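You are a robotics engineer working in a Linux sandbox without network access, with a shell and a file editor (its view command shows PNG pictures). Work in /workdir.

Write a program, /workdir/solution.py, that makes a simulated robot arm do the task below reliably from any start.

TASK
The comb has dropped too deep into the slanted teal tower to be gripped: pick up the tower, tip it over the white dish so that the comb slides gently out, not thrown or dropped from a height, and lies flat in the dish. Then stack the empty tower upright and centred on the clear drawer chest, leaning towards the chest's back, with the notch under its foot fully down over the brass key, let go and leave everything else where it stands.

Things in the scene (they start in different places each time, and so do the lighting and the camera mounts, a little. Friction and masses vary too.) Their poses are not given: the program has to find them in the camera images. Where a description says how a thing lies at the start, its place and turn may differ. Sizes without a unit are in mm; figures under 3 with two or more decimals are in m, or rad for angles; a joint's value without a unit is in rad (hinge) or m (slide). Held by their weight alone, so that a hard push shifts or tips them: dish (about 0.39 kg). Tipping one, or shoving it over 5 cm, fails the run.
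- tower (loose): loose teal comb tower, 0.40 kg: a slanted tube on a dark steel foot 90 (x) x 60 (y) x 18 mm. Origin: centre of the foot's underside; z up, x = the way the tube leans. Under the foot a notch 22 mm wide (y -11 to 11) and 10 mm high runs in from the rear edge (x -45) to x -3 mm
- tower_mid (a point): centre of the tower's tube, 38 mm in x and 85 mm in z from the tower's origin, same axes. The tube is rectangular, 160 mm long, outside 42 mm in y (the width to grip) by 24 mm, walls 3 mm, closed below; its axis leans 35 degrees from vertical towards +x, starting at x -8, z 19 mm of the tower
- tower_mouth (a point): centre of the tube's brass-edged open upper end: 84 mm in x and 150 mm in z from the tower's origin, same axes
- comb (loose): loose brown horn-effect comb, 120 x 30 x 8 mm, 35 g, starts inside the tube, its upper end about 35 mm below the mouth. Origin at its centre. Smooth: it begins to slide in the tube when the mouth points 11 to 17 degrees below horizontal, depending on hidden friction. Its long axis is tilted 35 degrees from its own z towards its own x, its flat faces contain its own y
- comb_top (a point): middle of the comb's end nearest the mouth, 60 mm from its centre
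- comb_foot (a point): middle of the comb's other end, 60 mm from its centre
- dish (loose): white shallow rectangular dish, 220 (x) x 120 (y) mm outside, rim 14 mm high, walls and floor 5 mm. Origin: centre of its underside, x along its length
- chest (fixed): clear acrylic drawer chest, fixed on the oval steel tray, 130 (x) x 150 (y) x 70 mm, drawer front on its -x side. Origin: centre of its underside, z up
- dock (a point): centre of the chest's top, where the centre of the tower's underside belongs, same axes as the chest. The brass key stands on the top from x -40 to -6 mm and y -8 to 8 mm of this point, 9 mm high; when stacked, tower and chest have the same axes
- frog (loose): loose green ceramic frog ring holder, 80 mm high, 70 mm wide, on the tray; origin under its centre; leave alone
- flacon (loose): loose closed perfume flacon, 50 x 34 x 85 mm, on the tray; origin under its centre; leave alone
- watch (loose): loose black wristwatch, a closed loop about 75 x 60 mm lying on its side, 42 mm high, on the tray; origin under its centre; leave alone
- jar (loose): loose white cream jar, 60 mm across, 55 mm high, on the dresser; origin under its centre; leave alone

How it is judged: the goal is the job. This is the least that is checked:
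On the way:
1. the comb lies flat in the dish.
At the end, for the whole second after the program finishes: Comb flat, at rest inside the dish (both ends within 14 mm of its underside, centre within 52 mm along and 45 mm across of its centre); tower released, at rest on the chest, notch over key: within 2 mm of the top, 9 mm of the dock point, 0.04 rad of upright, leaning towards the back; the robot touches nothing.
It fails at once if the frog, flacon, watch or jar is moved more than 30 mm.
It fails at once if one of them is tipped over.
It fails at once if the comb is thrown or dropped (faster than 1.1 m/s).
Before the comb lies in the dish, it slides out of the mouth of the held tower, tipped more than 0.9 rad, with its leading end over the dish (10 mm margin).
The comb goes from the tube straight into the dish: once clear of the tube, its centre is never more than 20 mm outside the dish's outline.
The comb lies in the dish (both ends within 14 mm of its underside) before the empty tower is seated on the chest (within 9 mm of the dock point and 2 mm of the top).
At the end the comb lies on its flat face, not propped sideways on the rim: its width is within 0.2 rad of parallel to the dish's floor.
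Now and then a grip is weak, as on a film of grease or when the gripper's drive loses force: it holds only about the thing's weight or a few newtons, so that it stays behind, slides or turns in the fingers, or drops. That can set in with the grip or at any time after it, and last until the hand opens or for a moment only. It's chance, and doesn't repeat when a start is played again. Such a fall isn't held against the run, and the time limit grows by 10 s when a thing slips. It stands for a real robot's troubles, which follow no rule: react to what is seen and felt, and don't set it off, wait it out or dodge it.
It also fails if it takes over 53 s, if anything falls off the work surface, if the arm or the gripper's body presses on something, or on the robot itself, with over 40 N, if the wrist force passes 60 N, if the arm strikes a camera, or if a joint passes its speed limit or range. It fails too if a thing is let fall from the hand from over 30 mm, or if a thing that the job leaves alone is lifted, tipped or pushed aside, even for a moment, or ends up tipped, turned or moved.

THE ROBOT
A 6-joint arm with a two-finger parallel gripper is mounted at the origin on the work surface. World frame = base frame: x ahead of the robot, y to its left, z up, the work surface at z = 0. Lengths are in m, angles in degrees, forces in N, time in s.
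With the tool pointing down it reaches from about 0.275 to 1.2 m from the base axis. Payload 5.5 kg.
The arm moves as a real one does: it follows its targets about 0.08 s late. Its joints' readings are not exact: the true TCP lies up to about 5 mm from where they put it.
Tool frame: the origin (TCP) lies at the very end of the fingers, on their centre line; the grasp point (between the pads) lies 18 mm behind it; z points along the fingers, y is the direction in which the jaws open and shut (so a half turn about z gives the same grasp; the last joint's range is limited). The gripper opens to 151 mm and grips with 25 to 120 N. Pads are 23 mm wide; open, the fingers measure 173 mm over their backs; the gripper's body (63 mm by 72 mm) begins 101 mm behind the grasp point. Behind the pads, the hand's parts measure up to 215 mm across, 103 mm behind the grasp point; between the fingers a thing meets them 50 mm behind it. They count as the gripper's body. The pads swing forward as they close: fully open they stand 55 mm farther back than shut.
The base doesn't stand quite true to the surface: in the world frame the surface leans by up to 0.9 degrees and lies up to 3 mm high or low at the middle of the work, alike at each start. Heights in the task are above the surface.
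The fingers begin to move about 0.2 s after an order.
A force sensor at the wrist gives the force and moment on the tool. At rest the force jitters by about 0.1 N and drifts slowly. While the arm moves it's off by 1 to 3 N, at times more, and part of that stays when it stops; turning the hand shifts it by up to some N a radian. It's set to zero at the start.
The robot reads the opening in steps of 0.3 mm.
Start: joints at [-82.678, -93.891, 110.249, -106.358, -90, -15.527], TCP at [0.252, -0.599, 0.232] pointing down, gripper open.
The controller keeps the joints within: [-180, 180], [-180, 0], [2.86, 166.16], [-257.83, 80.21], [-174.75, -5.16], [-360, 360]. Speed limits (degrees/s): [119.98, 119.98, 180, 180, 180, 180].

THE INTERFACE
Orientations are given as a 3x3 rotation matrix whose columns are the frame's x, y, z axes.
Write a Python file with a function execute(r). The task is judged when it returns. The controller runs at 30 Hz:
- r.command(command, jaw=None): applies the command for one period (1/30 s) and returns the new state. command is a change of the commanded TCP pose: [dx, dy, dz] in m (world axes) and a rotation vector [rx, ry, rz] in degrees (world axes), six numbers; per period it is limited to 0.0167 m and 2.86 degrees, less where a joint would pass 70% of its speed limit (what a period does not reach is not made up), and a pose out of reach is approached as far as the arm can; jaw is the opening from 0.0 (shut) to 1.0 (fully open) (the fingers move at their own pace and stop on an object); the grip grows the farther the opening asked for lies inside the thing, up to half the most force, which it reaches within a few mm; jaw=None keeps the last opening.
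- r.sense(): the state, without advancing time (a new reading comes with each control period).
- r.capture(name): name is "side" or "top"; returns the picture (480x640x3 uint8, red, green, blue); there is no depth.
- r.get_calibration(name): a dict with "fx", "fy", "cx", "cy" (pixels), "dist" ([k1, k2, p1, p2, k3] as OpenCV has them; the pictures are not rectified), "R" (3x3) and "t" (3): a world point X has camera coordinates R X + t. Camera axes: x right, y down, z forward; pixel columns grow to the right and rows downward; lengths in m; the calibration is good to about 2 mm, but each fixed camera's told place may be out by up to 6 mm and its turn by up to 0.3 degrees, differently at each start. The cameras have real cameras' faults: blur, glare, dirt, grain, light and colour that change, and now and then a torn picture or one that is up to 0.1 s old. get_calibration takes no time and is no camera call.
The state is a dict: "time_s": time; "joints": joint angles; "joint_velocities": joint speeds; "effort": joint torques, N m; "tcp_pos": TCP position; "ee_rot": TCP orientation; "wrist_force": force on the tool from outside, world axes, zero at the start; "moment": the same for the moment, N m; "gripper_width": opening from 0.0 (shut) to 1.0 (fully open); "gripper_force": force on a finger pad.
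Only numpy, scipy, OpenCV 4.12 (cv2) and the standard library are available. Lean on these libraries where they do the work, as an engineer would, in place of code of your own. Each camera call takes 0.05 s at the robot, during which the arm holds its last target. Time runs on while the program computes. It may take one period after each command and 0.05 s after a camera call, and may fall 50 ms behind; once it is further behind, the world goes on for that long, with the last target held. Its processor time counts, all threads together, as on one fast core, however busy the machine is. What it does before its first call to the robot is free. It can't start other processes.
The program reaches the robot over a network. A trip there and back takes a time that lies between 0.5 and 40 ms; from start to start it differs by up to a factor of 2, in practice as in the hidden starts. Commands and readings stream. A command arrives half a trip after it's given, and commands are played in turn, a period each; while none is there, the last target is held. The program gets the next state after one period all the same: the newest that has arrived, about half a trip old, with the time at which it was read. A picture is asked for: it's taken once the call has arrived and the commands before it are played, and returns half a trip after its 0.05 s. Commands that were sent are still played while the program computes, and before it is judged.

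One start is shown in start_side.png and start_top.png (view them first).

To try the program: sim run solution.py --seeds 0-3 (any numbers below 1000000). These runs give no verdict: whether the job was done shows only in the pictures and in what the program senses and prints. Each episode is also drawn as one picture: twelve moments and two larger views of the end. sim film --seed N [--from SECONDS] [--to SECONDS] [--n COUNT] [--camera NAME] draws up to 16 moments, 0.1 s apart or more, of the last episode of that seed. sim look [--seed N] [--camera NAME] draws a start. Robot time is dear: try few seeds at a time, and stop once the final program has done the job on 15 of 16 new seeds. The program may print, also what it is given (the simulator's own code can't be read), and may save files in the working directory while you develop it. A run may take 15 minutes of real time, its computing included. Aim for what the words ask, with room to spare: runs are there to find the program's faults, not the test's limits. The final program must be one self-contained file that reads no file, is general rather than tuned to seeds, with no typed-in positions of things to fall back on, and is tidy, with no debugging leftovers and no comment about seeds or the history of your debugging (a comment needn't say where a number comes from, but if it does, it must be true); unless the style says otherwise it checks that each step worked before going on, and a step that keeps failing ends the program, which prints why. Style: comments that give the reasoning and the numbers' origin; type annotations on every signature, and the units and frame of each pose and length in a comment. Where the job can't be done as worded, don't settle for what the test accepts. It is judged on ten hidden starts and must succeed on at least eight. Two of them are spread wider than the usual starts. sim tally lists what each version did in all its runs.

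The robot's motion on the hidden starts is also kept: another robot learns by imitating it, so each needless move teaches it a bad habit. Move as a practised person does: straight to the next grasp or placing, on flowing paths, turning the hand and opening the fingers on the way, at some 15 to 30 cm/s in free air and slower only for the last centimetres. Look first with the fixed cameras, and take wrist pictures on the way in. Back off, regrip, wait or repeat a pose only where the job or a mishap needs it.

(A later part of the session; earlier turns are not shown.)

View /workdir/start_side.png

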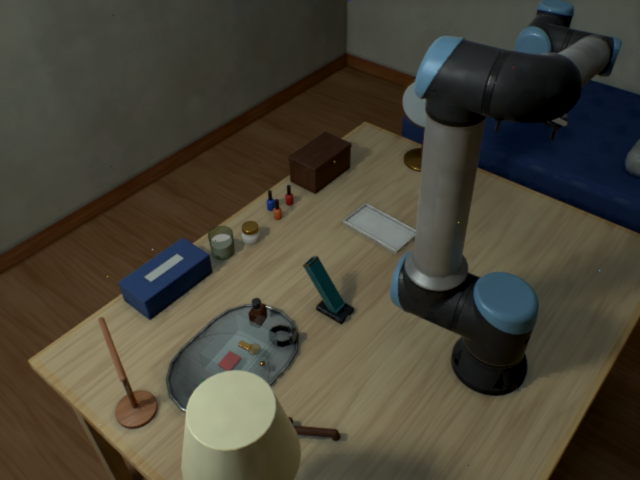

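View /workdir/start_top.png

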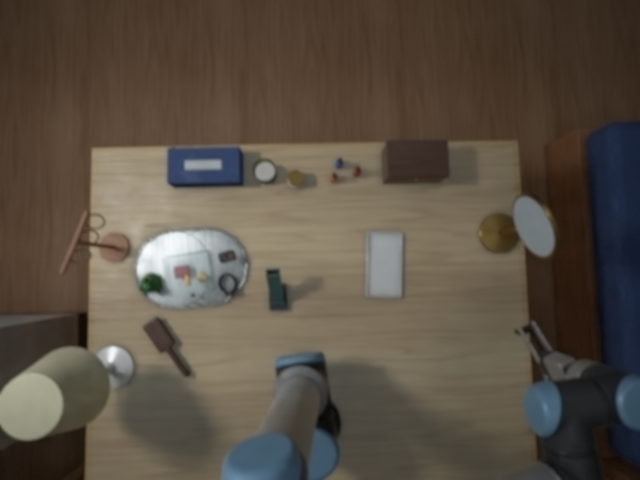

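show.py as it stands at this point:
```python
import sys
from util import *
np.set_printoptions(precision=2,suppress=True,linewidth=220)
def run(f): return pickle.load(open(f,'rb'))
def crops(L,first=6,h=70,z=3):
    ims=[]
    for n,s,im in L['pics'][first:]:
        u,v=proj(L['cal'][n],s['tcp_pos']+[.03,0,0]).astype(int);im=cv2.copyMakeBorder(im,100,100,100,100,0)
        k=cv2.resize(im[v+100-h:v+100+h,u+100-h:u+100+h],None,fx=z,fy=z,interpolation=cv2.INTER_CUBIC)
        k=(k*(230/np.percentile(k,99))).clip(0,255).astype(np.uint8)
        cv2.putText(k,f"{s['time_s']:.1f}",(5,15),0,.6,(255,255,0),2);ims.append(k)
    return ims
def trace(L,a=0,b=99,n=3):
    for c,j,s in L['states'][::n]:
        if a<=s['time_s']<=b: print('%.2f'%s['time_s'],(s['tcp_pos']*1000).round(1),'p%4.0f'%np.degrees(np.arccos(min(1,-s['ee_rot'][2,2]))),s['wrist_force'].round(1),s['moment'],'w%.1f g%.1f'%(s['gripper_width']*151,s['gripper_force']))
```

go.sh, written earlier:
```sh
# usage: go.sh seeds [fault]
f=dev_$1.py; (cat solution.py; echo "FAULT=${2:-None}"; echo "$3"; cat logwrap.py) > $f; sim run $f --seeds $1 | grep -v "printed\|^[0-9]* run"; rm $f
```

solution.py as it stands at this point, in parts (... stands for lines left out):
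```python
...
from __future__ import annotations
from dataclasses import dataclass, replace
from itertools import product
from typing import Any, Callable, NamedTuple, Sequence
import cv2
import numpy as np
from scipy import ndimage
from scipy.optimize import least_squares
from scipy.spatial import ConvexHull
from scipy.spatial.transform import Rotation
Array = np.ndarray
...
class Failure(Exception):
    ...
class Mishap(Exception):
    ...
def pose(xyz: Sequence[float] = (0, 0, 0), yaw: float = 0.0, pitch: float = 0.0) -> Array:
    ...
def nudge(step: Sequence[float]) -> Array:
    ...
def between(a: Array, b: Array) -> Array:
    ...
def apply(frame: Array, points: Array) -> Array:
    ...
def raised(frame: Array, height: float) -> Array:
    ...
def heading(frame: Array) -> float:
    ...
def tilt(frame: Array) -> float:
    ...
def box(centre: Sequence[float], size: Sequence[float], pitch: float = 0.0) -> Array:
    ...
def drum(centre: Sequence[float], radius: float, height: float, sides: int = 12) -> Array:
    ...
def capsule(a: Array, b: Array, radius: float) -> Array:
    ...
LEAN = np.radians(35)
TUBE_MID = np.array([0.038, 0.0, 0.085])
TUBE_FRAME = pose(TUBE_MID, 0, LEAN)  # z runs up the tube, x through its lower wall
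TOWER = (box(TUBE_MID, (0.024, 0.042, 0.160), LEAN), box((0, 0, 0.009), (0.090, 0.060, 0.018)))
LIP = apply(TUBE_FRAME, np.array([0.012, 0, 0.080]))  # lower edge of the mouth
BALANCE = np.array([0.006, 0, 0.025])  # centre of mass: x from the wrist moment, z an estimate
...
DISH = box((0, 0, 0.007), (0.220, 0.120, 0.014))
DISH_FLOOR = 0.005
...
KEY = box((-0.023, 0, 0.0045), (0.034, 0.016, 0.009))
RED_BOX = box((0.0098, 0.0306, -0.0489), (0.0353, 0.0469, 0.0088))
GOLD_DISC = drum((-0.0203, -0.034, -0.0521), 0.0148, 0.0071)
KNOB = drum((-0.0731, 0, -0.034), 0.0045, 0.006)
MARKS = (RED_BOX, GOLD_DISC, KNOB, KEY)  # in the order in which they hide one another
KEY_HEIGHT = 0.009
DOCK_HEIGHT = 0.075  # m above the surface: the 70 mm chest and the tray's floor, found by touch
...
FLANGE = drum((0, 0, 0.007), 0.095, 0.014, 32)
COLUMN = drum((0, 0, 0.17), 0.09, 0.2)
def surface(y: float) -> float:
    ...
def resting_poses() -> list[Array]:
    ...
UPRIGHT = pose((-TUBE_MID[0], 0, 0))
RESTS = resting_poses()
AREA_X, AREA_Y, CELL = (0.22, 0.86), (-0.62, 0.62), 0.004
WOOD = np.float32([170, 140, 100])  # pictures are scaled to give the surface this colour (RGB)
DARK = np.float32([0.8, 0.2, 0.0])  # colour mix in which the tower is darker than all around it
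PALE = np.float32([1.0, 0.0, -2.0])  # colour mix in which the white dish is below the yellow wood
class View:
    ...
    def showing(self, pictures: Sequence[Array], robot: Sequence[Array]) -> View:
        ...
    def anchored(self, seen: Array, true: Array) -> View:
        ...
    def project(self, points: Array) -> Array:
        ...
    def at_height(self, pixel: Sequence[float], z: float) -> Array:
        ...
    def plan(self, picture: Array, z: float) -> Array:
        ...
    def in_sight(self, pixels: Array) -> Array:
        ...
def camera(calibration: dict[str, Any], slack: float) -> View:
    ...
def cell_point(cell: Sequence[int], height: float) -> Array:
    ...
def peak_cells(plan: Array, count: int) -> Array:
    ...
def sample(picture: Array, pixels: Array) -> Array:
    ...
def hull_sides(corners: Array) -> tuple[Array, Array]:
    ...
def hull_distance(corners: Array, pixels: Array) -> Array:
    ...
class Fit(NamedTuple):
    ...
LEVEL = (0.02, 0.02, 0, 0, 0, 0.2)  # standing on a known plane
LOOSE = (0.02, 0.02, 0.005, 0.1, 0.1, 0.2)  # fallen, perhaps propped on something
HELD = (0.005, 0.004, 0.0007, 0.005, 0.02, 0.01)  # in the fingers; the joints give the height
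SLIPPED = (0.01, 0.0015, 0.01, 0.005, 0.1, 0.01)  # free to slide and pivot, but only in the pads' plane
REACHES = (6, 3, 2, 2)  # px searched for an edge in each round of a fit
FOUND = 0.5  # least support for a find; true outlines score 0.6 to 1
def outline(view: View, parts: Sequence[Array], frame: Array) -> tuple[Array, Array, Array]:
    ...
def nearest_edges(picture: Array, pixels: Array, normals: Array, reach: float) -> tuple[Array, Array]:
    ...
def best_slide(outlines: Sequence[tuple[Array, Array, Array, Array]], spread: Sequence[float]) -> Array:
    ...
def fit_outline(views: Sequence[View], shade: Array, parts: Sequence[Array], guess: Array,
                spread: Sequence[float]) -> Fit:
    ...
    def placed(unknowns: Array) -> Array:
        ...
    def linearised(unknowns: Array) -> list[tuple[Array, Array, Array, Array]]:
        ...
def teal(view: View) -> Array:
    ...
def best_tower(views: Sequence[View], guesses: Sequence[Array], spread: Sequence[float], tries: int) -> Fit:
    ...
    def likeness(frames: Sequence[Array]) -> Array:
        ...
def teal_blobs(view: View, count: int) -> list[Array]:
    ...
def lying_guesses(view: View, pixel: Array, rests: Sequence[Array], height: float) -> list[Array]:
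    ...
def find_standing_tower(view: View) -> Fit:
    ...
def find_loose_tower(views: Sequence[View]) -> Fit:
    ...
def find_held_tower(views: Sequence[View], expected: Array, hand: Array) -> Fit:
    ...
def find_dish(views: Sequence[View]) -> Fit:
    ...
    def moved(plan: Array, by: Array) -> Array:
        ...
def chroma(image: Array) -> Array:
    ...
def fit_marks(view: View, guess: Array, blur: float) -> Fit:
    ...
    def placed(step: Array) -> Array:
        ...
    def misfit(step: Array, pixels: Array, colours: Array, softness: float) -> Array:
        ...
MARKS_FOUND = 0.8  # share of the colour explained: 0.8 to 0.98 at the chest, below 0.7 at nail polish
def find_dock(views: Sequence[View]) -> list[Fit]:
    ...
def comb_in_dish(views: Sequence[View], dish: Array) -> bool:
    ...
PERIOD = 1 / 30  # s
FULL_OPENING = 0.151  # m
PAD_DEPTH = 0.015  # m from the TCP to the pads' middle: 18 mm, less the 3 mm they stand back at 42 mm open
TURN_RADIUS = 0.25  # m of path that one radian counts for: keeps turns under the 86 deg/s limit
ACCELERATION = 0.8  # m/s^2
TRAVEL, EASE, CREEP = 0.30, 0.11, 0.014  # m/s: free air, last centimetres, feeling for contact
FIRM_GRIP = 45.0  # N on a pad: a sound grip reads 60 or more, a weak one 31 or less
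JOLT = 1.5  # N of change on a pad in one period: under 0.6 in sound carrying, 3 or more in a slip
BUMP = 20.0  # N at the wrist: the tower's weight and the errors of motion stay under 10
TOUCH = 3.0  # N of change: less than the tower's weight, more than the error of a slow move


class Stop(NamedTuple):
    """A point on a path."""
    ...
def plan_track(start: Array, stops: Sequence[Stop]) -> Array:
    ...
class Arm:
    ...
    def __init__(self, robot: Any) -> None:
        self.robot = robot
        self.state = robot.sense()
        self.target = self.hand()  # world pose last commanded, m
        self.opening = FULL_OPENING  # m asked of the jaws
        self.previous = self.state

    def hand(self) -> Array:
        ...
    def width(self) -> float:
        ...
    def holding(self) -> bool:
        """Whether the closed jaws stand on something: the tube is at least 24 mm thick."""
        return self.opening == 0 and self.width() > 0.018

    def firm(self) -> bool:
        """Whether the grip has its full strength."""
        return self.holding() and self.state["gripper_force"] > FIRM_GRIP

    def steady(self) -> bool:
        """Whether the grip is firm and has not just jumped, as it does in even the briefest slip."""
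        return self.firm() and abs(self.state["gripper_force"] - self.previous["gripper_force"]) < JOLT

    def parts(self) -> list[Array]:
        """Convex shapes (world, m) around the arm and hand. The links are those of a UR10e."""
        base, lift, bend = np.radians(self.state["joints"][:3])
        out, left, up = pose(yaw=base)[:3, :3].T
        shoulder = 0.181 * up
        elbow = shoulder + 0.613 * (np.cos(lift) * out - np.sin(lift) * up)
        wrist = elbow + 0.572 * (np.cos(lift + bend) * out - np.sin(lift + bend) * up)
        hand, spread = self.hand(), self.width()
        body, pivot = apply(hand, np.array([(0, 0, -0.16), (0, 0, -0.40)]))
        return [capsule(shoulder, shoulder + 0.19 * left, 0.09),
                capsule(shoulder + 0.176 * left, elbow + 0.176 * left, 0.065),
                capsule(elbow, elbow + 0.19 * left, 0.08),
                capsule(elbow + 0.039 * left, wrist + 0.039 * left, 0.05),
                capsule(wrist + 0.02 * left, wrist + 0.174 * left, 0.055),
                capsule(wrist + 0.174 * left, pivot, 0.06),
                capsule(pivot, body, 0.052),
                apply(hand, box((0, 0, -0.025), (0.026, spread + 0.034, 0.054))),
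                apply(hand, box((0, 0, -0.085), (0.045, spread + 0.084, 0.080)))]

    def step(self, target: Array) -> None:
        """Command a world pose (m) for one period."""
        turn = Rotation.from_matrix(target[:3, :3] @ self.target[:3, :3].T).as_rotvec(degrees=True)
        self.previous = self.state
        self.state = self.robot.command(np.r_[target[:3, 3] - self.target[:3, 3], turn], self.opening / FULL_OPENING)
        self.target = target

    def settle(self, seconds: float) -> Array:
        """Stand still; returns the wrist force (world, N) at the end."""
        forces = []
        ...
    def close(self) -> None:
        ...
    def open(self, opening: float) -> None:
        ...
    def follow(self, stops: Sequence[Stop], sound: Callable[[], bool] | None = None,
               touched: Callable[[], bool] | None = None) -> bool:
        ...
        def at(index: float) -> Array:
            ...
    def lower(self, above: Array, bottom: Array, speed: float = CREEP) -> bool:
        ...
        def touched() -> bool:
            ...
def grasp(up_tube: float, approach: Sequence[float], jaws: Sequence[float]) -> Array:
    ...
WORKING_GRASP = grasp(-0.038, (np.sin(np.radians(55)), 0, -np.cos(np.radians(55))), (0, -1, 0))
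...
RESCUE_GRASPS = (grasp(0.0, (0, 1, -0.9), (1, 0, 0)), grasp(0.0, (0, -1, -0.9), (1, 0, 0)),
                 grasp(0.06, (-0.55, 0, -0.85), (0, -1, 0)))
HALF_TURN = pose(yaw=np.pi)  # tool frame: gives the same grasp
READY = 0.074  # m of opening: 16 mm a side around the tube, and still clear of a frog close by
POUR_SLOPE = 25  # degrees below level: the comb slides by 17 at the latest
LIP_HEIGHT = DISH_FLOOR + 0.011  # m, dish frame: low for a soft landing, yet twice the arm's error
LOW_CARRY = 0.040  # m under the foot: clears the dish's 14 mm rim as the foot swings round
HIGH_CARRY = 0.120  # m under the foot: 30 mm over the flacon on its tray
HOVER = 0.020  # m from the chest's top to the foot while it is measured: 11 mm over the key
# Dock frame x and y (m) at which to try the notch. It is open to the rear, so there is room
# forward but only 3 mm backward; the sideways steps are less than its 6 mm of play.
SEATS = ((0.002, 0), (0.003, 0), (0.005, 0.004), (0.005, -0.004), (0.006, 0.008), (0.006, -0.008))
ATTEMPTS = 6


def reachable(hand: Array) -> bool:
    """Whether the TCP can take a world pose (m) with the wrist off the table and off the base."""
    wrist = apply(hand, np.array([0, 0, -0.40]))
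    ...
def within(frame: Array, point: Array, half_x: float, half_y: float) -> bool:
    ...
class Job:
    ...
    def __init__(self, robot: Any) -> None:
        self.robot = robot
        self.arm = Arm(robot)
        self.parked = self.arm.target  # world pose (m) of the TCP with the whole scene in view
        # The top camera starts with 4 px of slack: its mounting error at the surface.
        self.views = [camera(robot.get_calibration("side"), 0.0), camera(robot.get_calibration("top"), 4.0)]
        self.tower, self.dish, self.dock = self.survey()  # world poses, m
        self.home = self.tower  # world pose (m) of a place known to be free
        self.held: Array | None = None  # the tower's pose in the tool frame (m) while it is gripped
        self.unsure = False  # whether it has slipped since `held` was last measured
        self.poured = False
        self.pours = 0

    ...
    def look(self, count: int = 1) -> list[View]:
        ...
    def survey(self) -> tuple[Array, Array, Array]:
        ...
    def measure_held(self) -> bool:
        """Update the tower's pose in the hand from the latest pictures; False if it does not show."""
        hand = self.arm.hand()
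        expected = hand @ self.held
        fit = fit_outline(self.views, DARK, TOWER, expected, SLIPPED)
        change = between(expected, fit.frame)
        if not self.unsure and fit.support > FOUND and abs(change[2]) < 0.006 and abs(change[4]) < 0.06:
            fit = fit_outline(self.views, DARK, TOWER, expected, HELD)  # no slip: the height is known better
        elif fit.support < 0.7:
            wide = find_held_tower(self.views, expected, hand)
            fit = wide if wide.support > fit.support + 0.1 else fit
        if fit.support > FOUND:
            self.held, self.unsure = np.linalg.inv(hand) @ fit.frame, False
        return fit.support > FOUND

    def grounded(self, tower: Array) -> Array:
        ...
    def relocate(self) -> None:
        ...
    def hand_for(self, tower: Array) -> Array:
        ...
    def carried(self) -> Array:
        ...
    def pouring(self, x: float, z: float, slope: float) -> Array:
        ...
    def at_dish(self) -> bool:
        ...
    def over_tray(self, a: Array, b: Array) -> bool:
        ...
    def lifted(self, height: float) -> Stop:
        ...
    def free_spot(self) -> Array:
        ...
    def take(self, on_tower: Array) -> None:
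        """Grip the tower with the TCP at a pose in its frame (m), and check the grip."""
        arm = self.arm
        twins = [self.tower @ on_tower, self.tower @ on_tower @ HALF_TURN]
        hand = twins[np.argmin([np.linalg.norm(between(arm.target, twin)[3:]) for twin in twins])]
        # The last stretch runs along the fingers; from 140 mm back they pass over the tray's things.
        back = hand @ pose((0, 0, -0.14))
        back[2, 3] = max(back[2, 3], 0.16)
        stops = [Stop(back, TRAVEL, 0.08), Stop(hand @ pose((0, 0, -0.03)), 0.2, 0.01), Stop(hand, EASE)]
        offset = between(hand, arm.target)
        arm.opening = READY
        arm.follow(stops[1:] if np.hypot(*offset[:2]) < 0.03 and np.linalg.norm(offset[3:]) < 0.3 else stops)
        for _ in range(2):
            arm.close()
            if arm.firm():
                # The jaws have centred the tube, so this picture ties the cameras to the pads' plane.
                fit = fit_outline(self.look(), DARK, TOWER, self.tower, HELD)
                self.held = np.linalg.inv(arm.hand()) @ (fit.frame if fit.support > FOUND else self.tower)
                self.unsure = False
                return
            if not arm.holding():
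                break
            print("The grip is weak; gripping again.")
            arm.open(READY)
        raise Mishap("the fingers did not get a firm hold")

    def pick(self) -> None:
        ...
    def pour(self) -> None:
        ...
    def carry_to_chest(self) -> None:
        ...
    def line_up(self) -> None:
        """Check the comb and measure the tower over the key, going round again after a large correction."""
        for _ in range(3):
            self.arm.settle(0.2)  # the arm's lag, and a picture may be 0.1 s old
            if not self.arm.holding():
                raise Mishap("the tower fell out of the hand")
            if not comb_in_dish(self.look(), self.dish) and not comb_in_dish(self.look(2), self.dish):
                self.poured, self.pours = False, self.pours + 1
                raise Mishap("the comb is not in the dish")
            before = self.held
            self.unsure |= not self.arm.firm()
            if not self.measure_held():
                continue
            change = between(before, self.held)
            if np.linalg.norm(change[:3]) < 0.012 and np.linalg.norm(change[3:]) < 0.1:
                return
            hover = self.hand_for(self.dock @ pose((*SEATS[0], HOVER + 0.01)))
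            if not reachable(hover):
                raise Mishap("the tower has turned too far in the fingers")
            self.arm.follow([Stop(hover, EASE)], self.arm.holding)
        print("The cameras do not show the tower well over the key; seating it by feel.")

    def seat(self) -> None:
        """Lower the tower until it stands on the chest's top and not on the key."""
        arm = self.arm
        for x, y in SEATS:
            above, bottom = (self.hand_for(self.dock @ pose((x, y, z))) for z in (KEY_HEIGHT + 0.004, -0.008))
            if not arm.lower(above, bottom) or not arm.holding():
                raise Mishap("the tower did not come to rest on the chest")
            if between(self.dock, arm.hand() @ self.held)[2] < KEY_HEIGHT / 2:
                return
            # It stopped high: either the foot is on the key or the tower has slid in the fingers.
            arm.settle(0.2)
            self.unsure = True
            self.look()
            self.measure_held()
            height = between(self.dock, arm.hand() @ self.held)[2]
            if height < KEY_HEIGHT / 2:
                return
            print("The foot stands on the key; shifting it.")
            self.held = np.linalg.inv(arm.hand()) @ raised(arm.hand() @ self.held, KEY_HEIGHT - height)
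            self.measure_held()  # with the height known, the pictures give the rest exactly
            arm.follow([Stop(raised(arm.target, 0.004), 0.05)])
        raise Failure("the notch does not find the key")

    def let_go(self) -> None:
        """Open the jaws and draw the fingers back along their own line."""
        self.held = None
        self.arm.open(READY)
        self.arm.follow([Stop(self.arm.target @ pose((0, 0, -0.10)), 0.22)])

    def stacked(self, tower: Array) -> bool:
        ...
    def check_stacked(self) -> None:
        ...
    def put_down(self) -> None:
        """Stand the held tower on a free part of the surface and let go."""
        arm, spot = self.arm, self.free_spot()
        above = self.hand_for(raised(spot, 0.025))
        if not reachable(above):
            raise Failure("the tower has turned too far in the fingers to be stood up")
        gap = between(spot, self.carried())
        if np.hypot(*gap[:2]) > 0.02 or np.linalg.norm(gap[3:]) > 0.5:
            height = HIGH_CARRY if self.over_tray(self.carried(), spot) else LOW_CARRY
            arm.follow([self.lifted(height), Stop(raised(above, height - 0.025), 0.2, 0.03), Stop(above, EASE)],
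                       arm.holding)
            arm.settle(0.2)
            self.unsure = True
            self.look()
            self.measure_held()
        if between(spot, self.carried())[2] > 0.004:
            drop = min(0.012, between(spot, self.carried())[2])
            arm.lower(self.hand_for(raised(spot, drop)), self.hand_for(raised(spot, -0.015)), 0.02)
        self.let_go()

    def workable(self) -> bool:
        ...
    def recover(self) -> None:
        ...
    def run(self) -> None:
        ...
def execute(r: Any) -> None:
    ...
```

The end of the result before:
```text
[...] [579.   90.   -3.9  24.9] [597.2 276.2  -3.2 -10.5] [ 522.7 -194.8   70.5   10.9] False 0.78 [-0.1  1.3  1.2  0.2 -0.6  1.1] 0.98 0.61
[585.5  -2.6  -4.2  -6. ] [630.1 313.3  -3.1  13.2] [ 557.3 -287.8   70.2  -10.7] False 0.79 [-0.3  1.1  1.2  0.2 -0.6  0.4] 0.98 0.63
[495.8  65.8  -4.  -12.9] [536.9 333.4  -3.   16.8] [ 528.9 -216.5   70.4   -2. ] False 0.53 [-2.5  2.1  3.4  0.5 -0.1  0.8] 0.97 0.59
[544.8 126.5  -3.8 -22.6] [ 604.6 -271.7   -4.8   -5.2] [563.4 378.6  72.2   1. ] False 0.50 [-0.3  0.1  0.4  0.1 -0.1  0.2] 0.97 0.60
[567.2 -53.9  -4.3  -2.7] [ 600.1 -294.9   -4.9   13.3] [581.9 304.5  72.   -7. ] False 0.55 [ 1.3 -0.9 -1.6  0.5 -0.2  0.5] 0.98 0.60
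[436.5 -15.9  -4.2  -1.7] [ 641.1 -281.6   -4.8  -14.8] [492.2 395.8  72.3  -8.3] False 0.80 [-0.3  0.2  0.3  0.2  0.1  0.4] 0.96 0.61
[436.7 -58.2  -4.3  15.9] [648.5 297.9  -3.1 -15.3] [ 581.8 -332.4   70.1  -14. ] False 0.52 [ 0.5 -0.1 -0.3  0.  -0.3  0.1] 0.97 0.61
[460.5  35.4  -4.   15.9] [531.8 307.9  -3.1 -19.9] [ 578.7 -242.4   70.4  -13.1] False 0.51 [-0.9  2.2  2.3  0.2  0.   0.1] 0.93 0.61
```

```bash
cd /workdir; cat > ed.py <<'E'
s=open('solution.py').read()
def rep(a,b):
    global s
    assert s.count(a)==1,(s.count(a),a)
    s=s.replace(a,b)
def span(a,b,new):
    global s
    i=s.index(a);j=s.index(b,i);s=s[:i]+new+s[j:]
def done(): open('solution.py','w').write(s)
E
python3 - <<'E'
from ed import *
rep('''        if fit.support > FOUND:
            self.held, self.unsure = np.linalg.inv(hand) @ fit.frame, False
        return fit.support > FOUND
''','''        if fit.support <= FOUND:
            return False
        if tilt(expected) < np.radians(30):
            self.held, self.unsure = np.linalg.inv(hand) @ fit.frame, False
        else:  # tipped, it is half hidden: take only what a slip can change, and measure again later
            self.held = self.held @ nudge(between(expected, fit.frame) * (1, 0, 1, 0, 1, 0))
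        return True
''')
span("    def seat(self)","    def let_go(",'''    def seat(self) -> None:
        """Lower the tower until it stands on the chest's top and not on the key."""
        arm = self.arm
        for x, y in SEATS:
            above, bottom = (self.hand_for(self.dock @ pose((x, y, z))) for z in (KEY_HEIGHT + 0.004, -0.010))
            arm.slips = 0
            if not arm.lower(above, bottom) or not arm.holding():
                raise Mishap("the tower did not come to rest on the chest")
            if arm.slips:  # the hand's height says nothing now; the pictures after letting go will tell
                return
            # The top reads -1 mm, as the hand presses a little, and the key 8. The limit is nearer
            # the top, because a foot that misses the notch has mostly been measured too low.
            height = between(self.dock, arm.hand() @ self.held)[2]
            if height < 0.0025:
                return
            print("The foot stands on the key; shifting it.")
            arm.settle(0.2)
            # With the height known from the touch, the pictures give the rest.
            on_key = raised(arm.hand() @ self.held, KEY_HEIGHT - height)
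            fit = fit_outline(self.look(), DARK, TOWER, on_key, HELD)
            self.held = np.linalg.inv(arm.hand()) @ (fit.frame if fit.support > FOUND else on_key)
            arm.follow([Stop(raised(arm.target, 0.004), 0.05)])
        raise Failure("the notch does not find the key")

''')
rep("SEATS = ((0.002, 0), (0.003, 0), (0.005, 0.004), (0.005, -0.004), (0.006, 0.008), (0.006, -0.008))","SEATS = ((0.002, 0), (0.003, 0), (0.004, 0), (0.005, 0.004), (0.005, -0.004), (0.005, 0.008), (0.005, -0.008))")
# slips are counted in step(), so none is missed while the arm stands
rep('''        self.previous = self.state

''','''        self.previous = self.state  # the reading one period earlier
        self.slipped = False  # set by any sign of a slip, until the job has dealt with it

''')
span("    def steady(self)","    def parts(self)",'''    def steady(self) -> bool:
        """Whether the grip has held without a sign of slipping."""
        return self.firm() and not self.slipped

''')
rep('''        self.target = target

''','''        self.target = target
        # Even the briefest slip makes the pad's force jump.
        self.slipped |= not self.firm() or abs(self.state["gripper_force"] - self.previous["gripper_force"]) > JOLT

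''')
rep("            arm.slips = 0\n","            arm.slipped = False\n")
rep("if arm.slips:","if arm.slipped:")
rep("                self.unsure = False\n                return","                self.unsure = arm.slipped = False\n                return")
rep("self.unsure |= not self.arm.firm()","self.unsure |= self.arm.slipped")
rep('''            self.unsure = True
            self.look()
            self.measure_held()
            if arm.firm() and''','''            self.unsure, arm.slipped = True, False
            self.look()
            self.measure_held()
            if arm.firm() and''')
rep("JOLT = 1.5  # N of change on a pad in one period: under 0.6 in sound carrying, 3 or more in a slip","JOLT = 2.0  # N of change on a pad in one period: under 1 in a sound grip, 3 or more in a slip")
done()
E
(sh go.sh 16 "('pour',0.25,0.5,46)" > o1 & sh go.sh 17 "('pour',1.2,0.5,46)" > o2 & sh go.sh 18 "('pour',2.6,0.5,46)" > o3 & sh go.sh 19 "('carry_to_chest',2.2,0.5,46)" > o4 & wait); cat o1 o2 o3 o4
```

```text
seed 16: ran (22.64 s, 1.24 s of it while the program computed)
  peaks (forces smoothed over 0.04 s; joint_speed as a share of its limit): {'wrist_N': 22.6, 'joint_speed': 0.58}
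      0.7 survey [array([ 428.2, -126.7,   -0.8]), array([544.1, 195.8,  14.2]), array([ 596.8, -369.4,   -9.6])]
      4.8 INJECT ('pour', 0.25, 0.5, 46)
    Mishap at 5.3 s: the grip gave way.
      5.8 measure_held (False, array([-0.,  0.,  0.,  0., -0.,  0.]))
    Mishap at 6.1 s: the hand or the tower bumped into something.
      8.6 relocate (array([ 444.1, -113.4,   -0.4,   -2.1,   -1.6,   37.9]), False)
     18.6 measure_held (True, array([ 4. ,  3.6, -0.2,  0.1, -1.2, -0.3]))
     19.8 seat [ 2.2 -0.1  2.  -0.  -0.   0. ]
     21.3 stacked (True, array([ 3.4, -0.7,  0.2,  0.4,  0.2,  0.9]))
    Done: the comb lies in the dish and the tower is seated on the chest.
    data/r1799218607.94.pkl
seed 16 drawn, picture: /workdir/pics/film_33_16.png
seed 17: ran (28.02 s, 1.65 s of it while the program computed)
  peaks (forces smoothed over 0.04 s; joint_speed as a share of its limit): {'wrist_N': 47.24, 'joint_speed': 0.44}
      0.8 survey [array([ 526.7, -107. ,   12.6]), array([ 562.5, -245.2,    4.3]), array([474.5, 217.9, -10.7])]
      6.1 INJECT ('pour', 1.2, 0.5, 46)
    Mishap at 6.6 s: the grip gave way.
      7.1 measure_held (False, array([ 0.,  0.,  0., -0., -0.,  0.]))
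    Mishap at 9.4 s: the hand or the tower bumped into something.
     10.0 measure_held (True, array([-23.3,   0.2, -29.8,  -0. ,  -0.5,   0. ]))
     12.0 put_down 
     12.8 relocate (array([ 499.2, -118.8,   -3.7,    1.1,    0.3,   13.8]), True)
     12.8 stacked (False, array([  86.6, -326.4,  -75.4,    1.1,    0.4,   24.5]))
     17.2 measure_held (True, array([ 4. ,  3.2, -6.1, -0.1, -2. ,  0. ]))
     18.4 seat [ 2.4  0.1  1.8  0.  -0.  -0. ]
     19.9 stacked (False, array([ 4.9,  1.6,  0.2,  0.7,  7.8, -1.3]))
     20.2 stacked (False, array([ 4.7,  1.6,  0.2,  0.8,  7.8, -1.2]))
    Mishap at 20.0 s: the tower does not stand right on the chest.
     21.1 relocate (array([474.1, 223.2,  79.8,   1.9,  10.6, -13.6]), True)
     21.1 stacked (False, array([-1.4,  5.1,  8. ,  0.9, 10.7, -3. ]))
     24.0 measure_held (True, array([ 1. ,  0.2,  0.1, -0.2, -0.2,  0.4]))
     25.1 seat [ 2.  -0.   1.2 -0.  -0.  -0. ]
     26.7 stacked (True, array([ 1.6, -0.8,  0.1,  0.2,  0.5,  0.7]))
    Done: the comb lies in the dish and the tower is seated on the chest.
    data/r1799218628.25.pkl
seed 17 drawn, picture: /workdir/pics/film_31_17.png
seed 18: ran (26.52 s, 1.07 s of it while the program computed)
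  peaks (forces smoothed over 0.04 s; joint_speed as a share of its limit): {'wrist_N': 14.23, 'joint_speed': 0.41}
      0.8 survey [array([543.5,  43. , -13.5]), array([511. , 339.2,   3.2]), array([ 548.3, -365.3,   -2.8])]
      7.8 INJECT ('pour', 2.6, 0.5, 46)
    Mishap at 8.3 s: the grip gave way.
      8.7 measure_held (True, array([ 33.6,  -0. , -10. ,  -0. ,  -9.2,   0. ]))
    Mishap at 9.0 s: the grip gave way.
     11.4 relocate (array([347.7, 320.6,  39.3,   2.8,  70.1,  -3.7]), False)
     22.3 measure_held (True, array([-0.2,  0.9, -0.1,  0.1, -1.3, -0.2]))
     23.7 seat [ 2.5 -0.3 -1.1 -0.  -0.1  0. ]
     25.1 stacked (True, array([ 1.5,  1. , -0.1,  0.7,  0.2, -0.5]))
    Done: the comb lies in the dish and the tower is seated on the chest.
    data/r1799218610.67.pkl
seed 18 drawn, picture: /workdir/pics/film_32_18.png
seed 19: ran (23.15 s, 1.18 s of it while the program computed)
  peaks (forces smoothed over 0.04 s; joint_speed as a share of its limit): {'wrist_N': 14.23, 'joint_speed': 0.46}
      0.7 survey [array([491.7,   2.4, -23.4]), array([588.1, 288.3, -16.1]), array([ 519.2, -366.9,    4.7])]
     10.4 INJECT ('carry_to_chest', 2.2, 0.5, 46)
    Mishap at 10.9 s: the grip gave way.
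     11.5 measure_held (False, array([-0.,  0.,  0.,  0., -0., -0.]))
    Mishap at 11.7 s: the grip gave way.
     14.2 relocate (array([418.8,  17.2,  -3.4,   0.6,   0.5,   6.5]), True)
     14.2 stacked (False, array([-68.3, 391.1, -73.4,   0.6,   0.5,   1.7]))
     19.0 measure_held (True, array([ 1.6, -2. ,  0.1, -0. , -0.1,  0. ]))
     20.3 seat [ 2.3 -0.3 -0.3 -0.  -0.   0. ]
     21.8 stacked (True, array([ 1. ,  0.2, -0. ,  0.6,  0.4, -0.2]))
    Done: the comb lies in the dish and the tower is seated on the chest.
    data/r1799218607.04.pkl
seed 19 drawn, picture: /workdir/pics/film_30_19.png
```

```bash
cd /workdir; python3 -c "
from show import *
L=run('data/r1799218607.94.pkl');trace(L,4.8,6.5,2);ims=crops(L,6,55)[:4];print()
L=run('data/r1799218628.25.pkl');trace(L,6.1,7.3,2);trace(L,7.3,9.6,3);ims+=crops(L,6,55)[:8];print()
L=run('data/r1799218610.67.pkl');trace(L,7.8,9.2,2);ims+=crops(L,6,55)[:4];print()
L=run('data/r1799218607.04.pkl');trace(L,10.4,11.9,2);ims+=crops(L,6,55)[:2]
save('t',tile(ims,6))"; sim film --seed 18 --from 7.8 --to 19 --n 16
```

View /workdir/pics/t.png

```text
4.84 [ 448.9 -126.4   42.7] p  20 [ 0.8  0.3 -7.2] [0.03 1.83 0.01] w40.5 g61.6
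4.91 [ 448.9 -126.3   51.1] p  20 [ 0.2 -0.5 -6.8] [-0.09  1.85 -0.02] w40.5 g61.6
4.97 [ 448.8 -125.4   62. ] p  20 [ 0.  -1.9 -5.6] [-0.37  1.79 -0.12] w40.5 g61.7
5.04 [ 448.5 -121.4   73.1] p  19 [-0.  -3.2 -3.7] [-0.6   1.63 -0.19] w40.5 g61.7
5.11 [ 448.  -112.6   81.2] p  17 [-0.8 -1.6  2.2] [-0.31  0.93 -0.1 ] w45.9 g0.0
5.17 [ 447.  -100.2   84.5] p  15 [-35.7 -41.7  -9. ] [-9.84 10.12 -2.97] w45.9 g3.7
5.24 [446.1 -88.9  84.8] p  13 [-0.   4.8  0.5] [0.99 1.08 0.27] w45.9 g0.5
5.31 [445.5 -82.1  84.5] p  12 [ 1.6  2.6 -0. ] [0.41 0.44 0.1 ] w45.9 g0.0
5.38 [445.3 -79.9  84.4] p  12 [0.7 0.8 0.3] [0.13 0.55 0.04] w45.9 g0.0
5.44 [445.1 -79.6  84.2] p  11 [0.5 0.4 0.2] [0.04 0.6  0.02] w45.9 g0.0
5.85 [446.4 -80.8  86.1] p  12 [-2.7  2.6 21. ] [0.46 0.06 0.04] w5.2 g47.6
5.92 [446.4 -80.8  86. ] p  12 [-3.   1.7 21.7] [ 0.25 -0.04  0.01] w5.2 g47.5
5.98 [446.4 -80.8  86. ] p  12 [-3.5  2.  22.3] [0.27 0.07 0.01] w5.2 g47.7
6.05 [446.4 -80.8  86. ] p  12 [-3.5  1.9 22.1] [0.26 0.08 0.01] w5.2 g47.7
6.12 [446.4 -80.8  86. ] p  12 [-3.5  1.7 22.3] [0.25 0.09 0.01] w5.2 g47.7
6.18 [446.4 -80.8  86. ] p  12 [-3.5  1.8 22.2] [0.24 0.09 0.01] w5.2 g47.7
6.25 [446.4 -80.8  86. ] p  12 [-3.4  1.6 22.2] [0.24 0.09 0.01] w5.2 g47.7
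6.32 [446.4 -80.8  86. ] p  12 [-3.4  1.8 22.3] [0.25 0.09 0.01] w5.2 g47.7
6.38 [446.4 -80.8  86. ] p  12 [-3.4  1.9 22.3] [0.24 0.09 0.01] w5.2 g47.7
6.45 [446.4 -80.8  86. ] p  12 [-3.3  1.8 22.3] [0.23 0.09 0.01] w5.2 g47.7

6.11 [ 471.8 -203.7   75.5] p  16 [-0.3 -0.2 -3.2] [ 0.09 -1.49 -0.03] w40.5 g61.4
6.17 [ 464.4 -213.7   74.5] p  20 [ 0.5 -0.  -4.4] [ 0.12 -1.85 -0.01] w40.5 g61.4
6.24 [ 457.  -223.6   73.5] p  23 [ 0.3 -0.8 -3.6] [ 0.12 -2.04 -0.02] w40.5 g61.5
6.31 [ 450.1 -233.    72.3] p  27 [-0.5 -1.4 -4.2] [ 0.01 -2.23  0.05] w40.5 g61.4
6.38 [ 444.4 -240.9   70.8] p  30 [-1.  -1.1 -0. ] [-0.02 -1.39  0.05] w43.1 g0.0
6.44 [ 440.7 -246.5   69. ] p  34 [ 0.3 -1.6  0.7] [-0.04 -1.79  0.09] w45.9 g0.0
6.51 [ 438.8 -249.6   66.8] p  36 [ 0.5 -1.2 -0.8] [ 0.04 -2.1   0.04] w45.9 g0.0
6.58 [ 438.  -250.8   65.1] p  38 [ 0.9 -0.4 -1. ] [ 0.09 -2.21  0.02] w45.9 g0.0
6.64 [ 437.8 -251.2   64.4] p  39 [0.3 0.6 0.7] [ 0.24 -1.86 -0.12] w45.9 g0.0
6.71 [ 437.8 -251.3   64.3] p  39 [-0.7 -0.3  0.5] [ 0.13 -1.86 -0.03] w45.9 g0.0
6.78 [ 437.8 -251.3   64.4] p  39 [-0.9 -0.2  0.7] [ 0.13 -1.8  -0.04] w45.9 g0.0
7.18 [ 437.8 -251.4   64.7] p  39 [-0.4 -0.3  4. ] [ 0.05 -0.95 -0.03] w40.7 g61.5
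7.25 [ 437.8 -251.4   64.9] p  39 [-1.3 -1.1  0.3] [-0.15 -1.63  0.16] w40.7 g61.2
7.38 [ 437.8 -250.7   68.5] p  39 [-0.1 -0.6 -5.2] [ 0.13 -3.38  0.06] w40.7 g60.6
7.48 [ 440.1 -247.8   73.9] p  37 [ 0.5 -0.8 -4.1] [ 0.04 -3.09  0.13] w40.7 g60.6
7.58 [ 445.6 -240.5   75.9] p  34 [-0.1 -0.6 -4.4] [ 0.16 -2.98  0.03] w40.7 g60.6
7.68 [ 451.8 -231.4   76.1] p  31 [-3.7 -1.4 -2.8] [-0.24 -0.99  0.12] w40.7 g61.9
7.78 [ 458.2 -222.1   76.1] p  27 [-1.1 -0.2 -3.9] [ 0.06 -1.96 -0.01] w40.7 g61.4
7.88 [ 464.7 -212.9   76. ] p  23 [-0.3 -0.3 -4.7] [ 0.06 -1.72 -0.03] w40.7 g61.4
7.98 [ 471.2 -203.6   76. ] p  20 [-1.3 -0.3 -4.2] [ 0.07 -1.41 -0.04] w40.7 g61.4
8.08 [ 477.7 -194.4   75.9] p  16 [-1.  -0.  -4.3] [ 0.06 -1.09 -0.03] w40.7 g61.4
8.18 [ 484.2 -185.2   75.8] p  12 [-0.9 -0.5 -4.2] [ 0.03 -0.78 -0.03] w40.7 g61.4
8.28 [ 490.7 -176.    75.7] p   8 [-1.  -0.4 -4.1] [ 0.02 -0.45 -0.04] w40.7 g61.4
8.38 [ 497.4 -167.1   75.9] p   5 [-2.6 -1.7  5.4] [-0.98  1.75  0.06] w40.7 g63.0
8.48 [ 504.2 -158.3   76.2] p   1 [-3.2 -2.   5.9] [-1.21  1.63  0.06] w40.7 g63.1
8.58 [ 510.9 -149.1   76.3] p   3 [-2.5 -2.5  6.8] [-1.2   1.69  0.05] w40.7 g63.1
8.68 [ 517.5 -139.9   76.3] p   7 [-2.6 -1.9  6.6] [-1.16  1.75  0.04] w40.7 g63.2
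8.78 [ 524.1 -130.7   76.2] p  11 [-2.9 -1.9  6.8] [-1.06  1.76  0.01] w40.7 g63.3
8.88 [ 530.6 -121.5   76.2] p  14 [-2.5 -1.9  7.5] [-0.94  1.75 -0.02] w40.7 g63.3
8.98 [ 536.6 -113.4   74.8] p  18 [-0.7 -2.7 10.6] [-1.08  0.6  -0.06] w40.7 g63.6
9.08 [ 540.3 -109.5   69.4] p  19 [ 3.6 -0.4 14.4] [ 0.16 -1.09 -0.05] w40.7 g64.0
9.18 [ 541.  -108.7   64.1] p  20 [-9.2  2.5 49.3] [ 2.56 -0.96  0.48] w40.7 g68.2
9.28 [ 542.4 -109.5   64.2] p  20 [-8.5  4.  47.4] [ 3.45 -0.74  0.75] w40.7 g67.6
9.38 [ 542.1 -109.3   64.5] p  20 [ 4.8 -1.6 15.1] [-0.15 -1.71 -0.27] w40.7 g64.1
9.48 [ 539.4 -108.1   66.7] p  19 [-1.   1.1 -6.2] [-0.    1.63  0.1 ] w40.7 g62.1
9.58 [ 538.2 -109.6   71.6] p  19 [ 0.3 -0.8 -2.7] [-0.41  1.16 -0.04] w40.7 g62.2

7.81 [390.6 330.5  55.8] p  53 [-0.1 -0.5 -3.6] [ 0.21 -3.87 -0.  ] w40.2 g61.8
7.88 [391.4 330.5  56.2] p  54 [ 0.3 -0.4 -3.6] [ 0.22 -3.92 -0.01] w40.2 g61.8
7.94 [392.1 330.6  56.9] p  55 [-0.1 -0.8 -3.5] [ 0.23 -3.99  0.  ] w40.2 g61.8
8.01 [392.9 330.6  58. ] p  56 [-0.1 -0.8 -3.9] [ 0.22 -4.03  0.01] w40.2 g61.9
8.07 [393.7 330.7  59.6] p  57 [ 0.3 -0.5 -3.7] [ 0.23 -4.06 -0.  ] w40.2 g61.8
8.14 [394.5 330.7  61.5] p  58 [-0.2 -0.2  0.8] [ 0.14 -2.72  0.  ] w45.9 g0.0
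8.21 [395.3 330.8  63.4] p  59 [ 0.2 -0.5  0.1] [ 0.15 -2.78 -0.01] w45.9 g0.0
8.28 [395.8 330.8  64.6] p  60 [ 0.2 -0.3  0.3] [ 0.16 -2.82 -0.  ] w45.9 g0.0
8.34 [396.1 330.8  65.2] p  60 [ 0.2 -0.7  0.3] [ 0.15 -2.8   0.  ] w45.9 g0.0
8.41 [396.2 330.8  65.4] p  60 [ 0.1 -0.6  0.5] [ 0.15 -2.78 -0.  ] w45.9 g0.0
8.47 [396.2 330.8  65.5] p  60 [ 0.2 -0.5  0.3] [ 0.15 -2.77 -0.01] w45.9 g0.0
8.71 [396.2 331.   65.7] p  60 [0.7 1.9 6.5] [ 0.51 -0.94 -0.68] w26.5 g2.9
8.78 [396.2 331.1  66. ] p  60 [0.6 2.8 7.6] [ 0.7  -0.39 -1.01] w15.8 g3.7
8.84 [396.1 331.   66.5] p  60 [0.7 0.6 1.7] [ 0.35 -2.33 -0.36] w4.9 g0.8
8.91 [396.1 330.8  68.1] p  60 [-0.3 -0.7  0.1] [ 0.15 -2.81  0.01] w0.0 g0.0
8.97 [396.1 330.8  70.3] p  60 [ 0.3 -0.8  0.8] [ 0.15 -2.71  0.01] w0.0 g0.0
9.04 [396.2 330.9  71.7] p  60 [ 0.1 -0.5  0.9] [ 0.14 -2.68 -0.  ] w0.0 g0.0
9.11 [396.2 330.9  72. ] p  60 [ 0.1 -0.8  0.5] [ 0.15 -2.75 -0.  ] w0.0 g0.0
9.18 [396.2 330.8  72. ] p  60 [-0.1 -0.8  0.2] [ 0.16 -2.77  0.  ] w-0.0 g0.0

10.46 [439.8 105.9 142.5] p  15 [-0.  -0.3 -3.8] [-0.43 -1.33 -0.01] w40.5 g61.4
10.53 [443.4  89.7 143.4] p  12 [-0.7  0.1 -4.5] [-0.39 -1.12 -0.01] w40.5 g61.5
10.59 [446.9  73.5 144.2] p  10 [-0.7  0.4 -4.8] [-0.36 -0.91 -0.  ] w40.5 g61.5
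10.66 [450.4  57.3 145.1] p   8 [-1.1  0.3 -4.2] [-0.34 -0.69  0.  ] w40.5 g61.5
10.72 [454.   40.9 146.1] p   6 [-0.5  0.3 -0.5] [-0.19 -0.26 -0.  ] w45.9 g0.0
10.79 [457.5  25.3 147.1] p   4 [-1.  -1.  -0.6] [-0.44 -0.05  0.02] w45.9 g0.0
10.86 [459.9  13.2 147.8] p   3 [-9.9 -7.3 -1.2] [-1.59  2.01  0.09] w45.9 g0.0
10.93 [461.4   6.2 148.2] p   3 [-0.9 -2.2 -0.2] [-0.55  0.15  0.  ] w45.9 g0.0
10.99 [461.8   3.9 148.3] p   3 [-0.6 -0.8 -0.2] [-0.28  0.1   0.01] w45.9 g0.0
11.06 [461.9   3.5 148.3] p   3 [-0.1 -0.  -0.2] [-0.19  0.07  0.  ] w45.9 g0.0
11.53 [462.    3.6 148.3] p   3 [-0.3 -0.  -0.2] [-0.16  0.06 -0.  ] w0.0 g0.0
11.60 [462.    3.5 148.2] p   3 [ 0. -0.  0.] [-0.17  0.03 -0.  ] w0.0 g0.0
11.67 [462.    3.5 147.9] p   3 [ 0.   0.1 -0.3] [-0.16  0.05  0.  ] w0.0 g0.0
11.73 [461.9   3.5 147.5] p   3 [-0.2  0.2 -0.5] [-0.16  0.08  0.  ] w0.0 g0.0
11.80 [461.8   3.5 147.2] p   3 [ 0.  -0.1 -0.2] [-0.15  0.1   0.01] w0.0 g0.0
11.87 [461.8   3.5 147.1] p   3 [-0.1  0.1 -0.2] [-0.16  0.09 -0.  ] w-0.0 g0.0
picture: /workdir/pics/part_0_18.png
```

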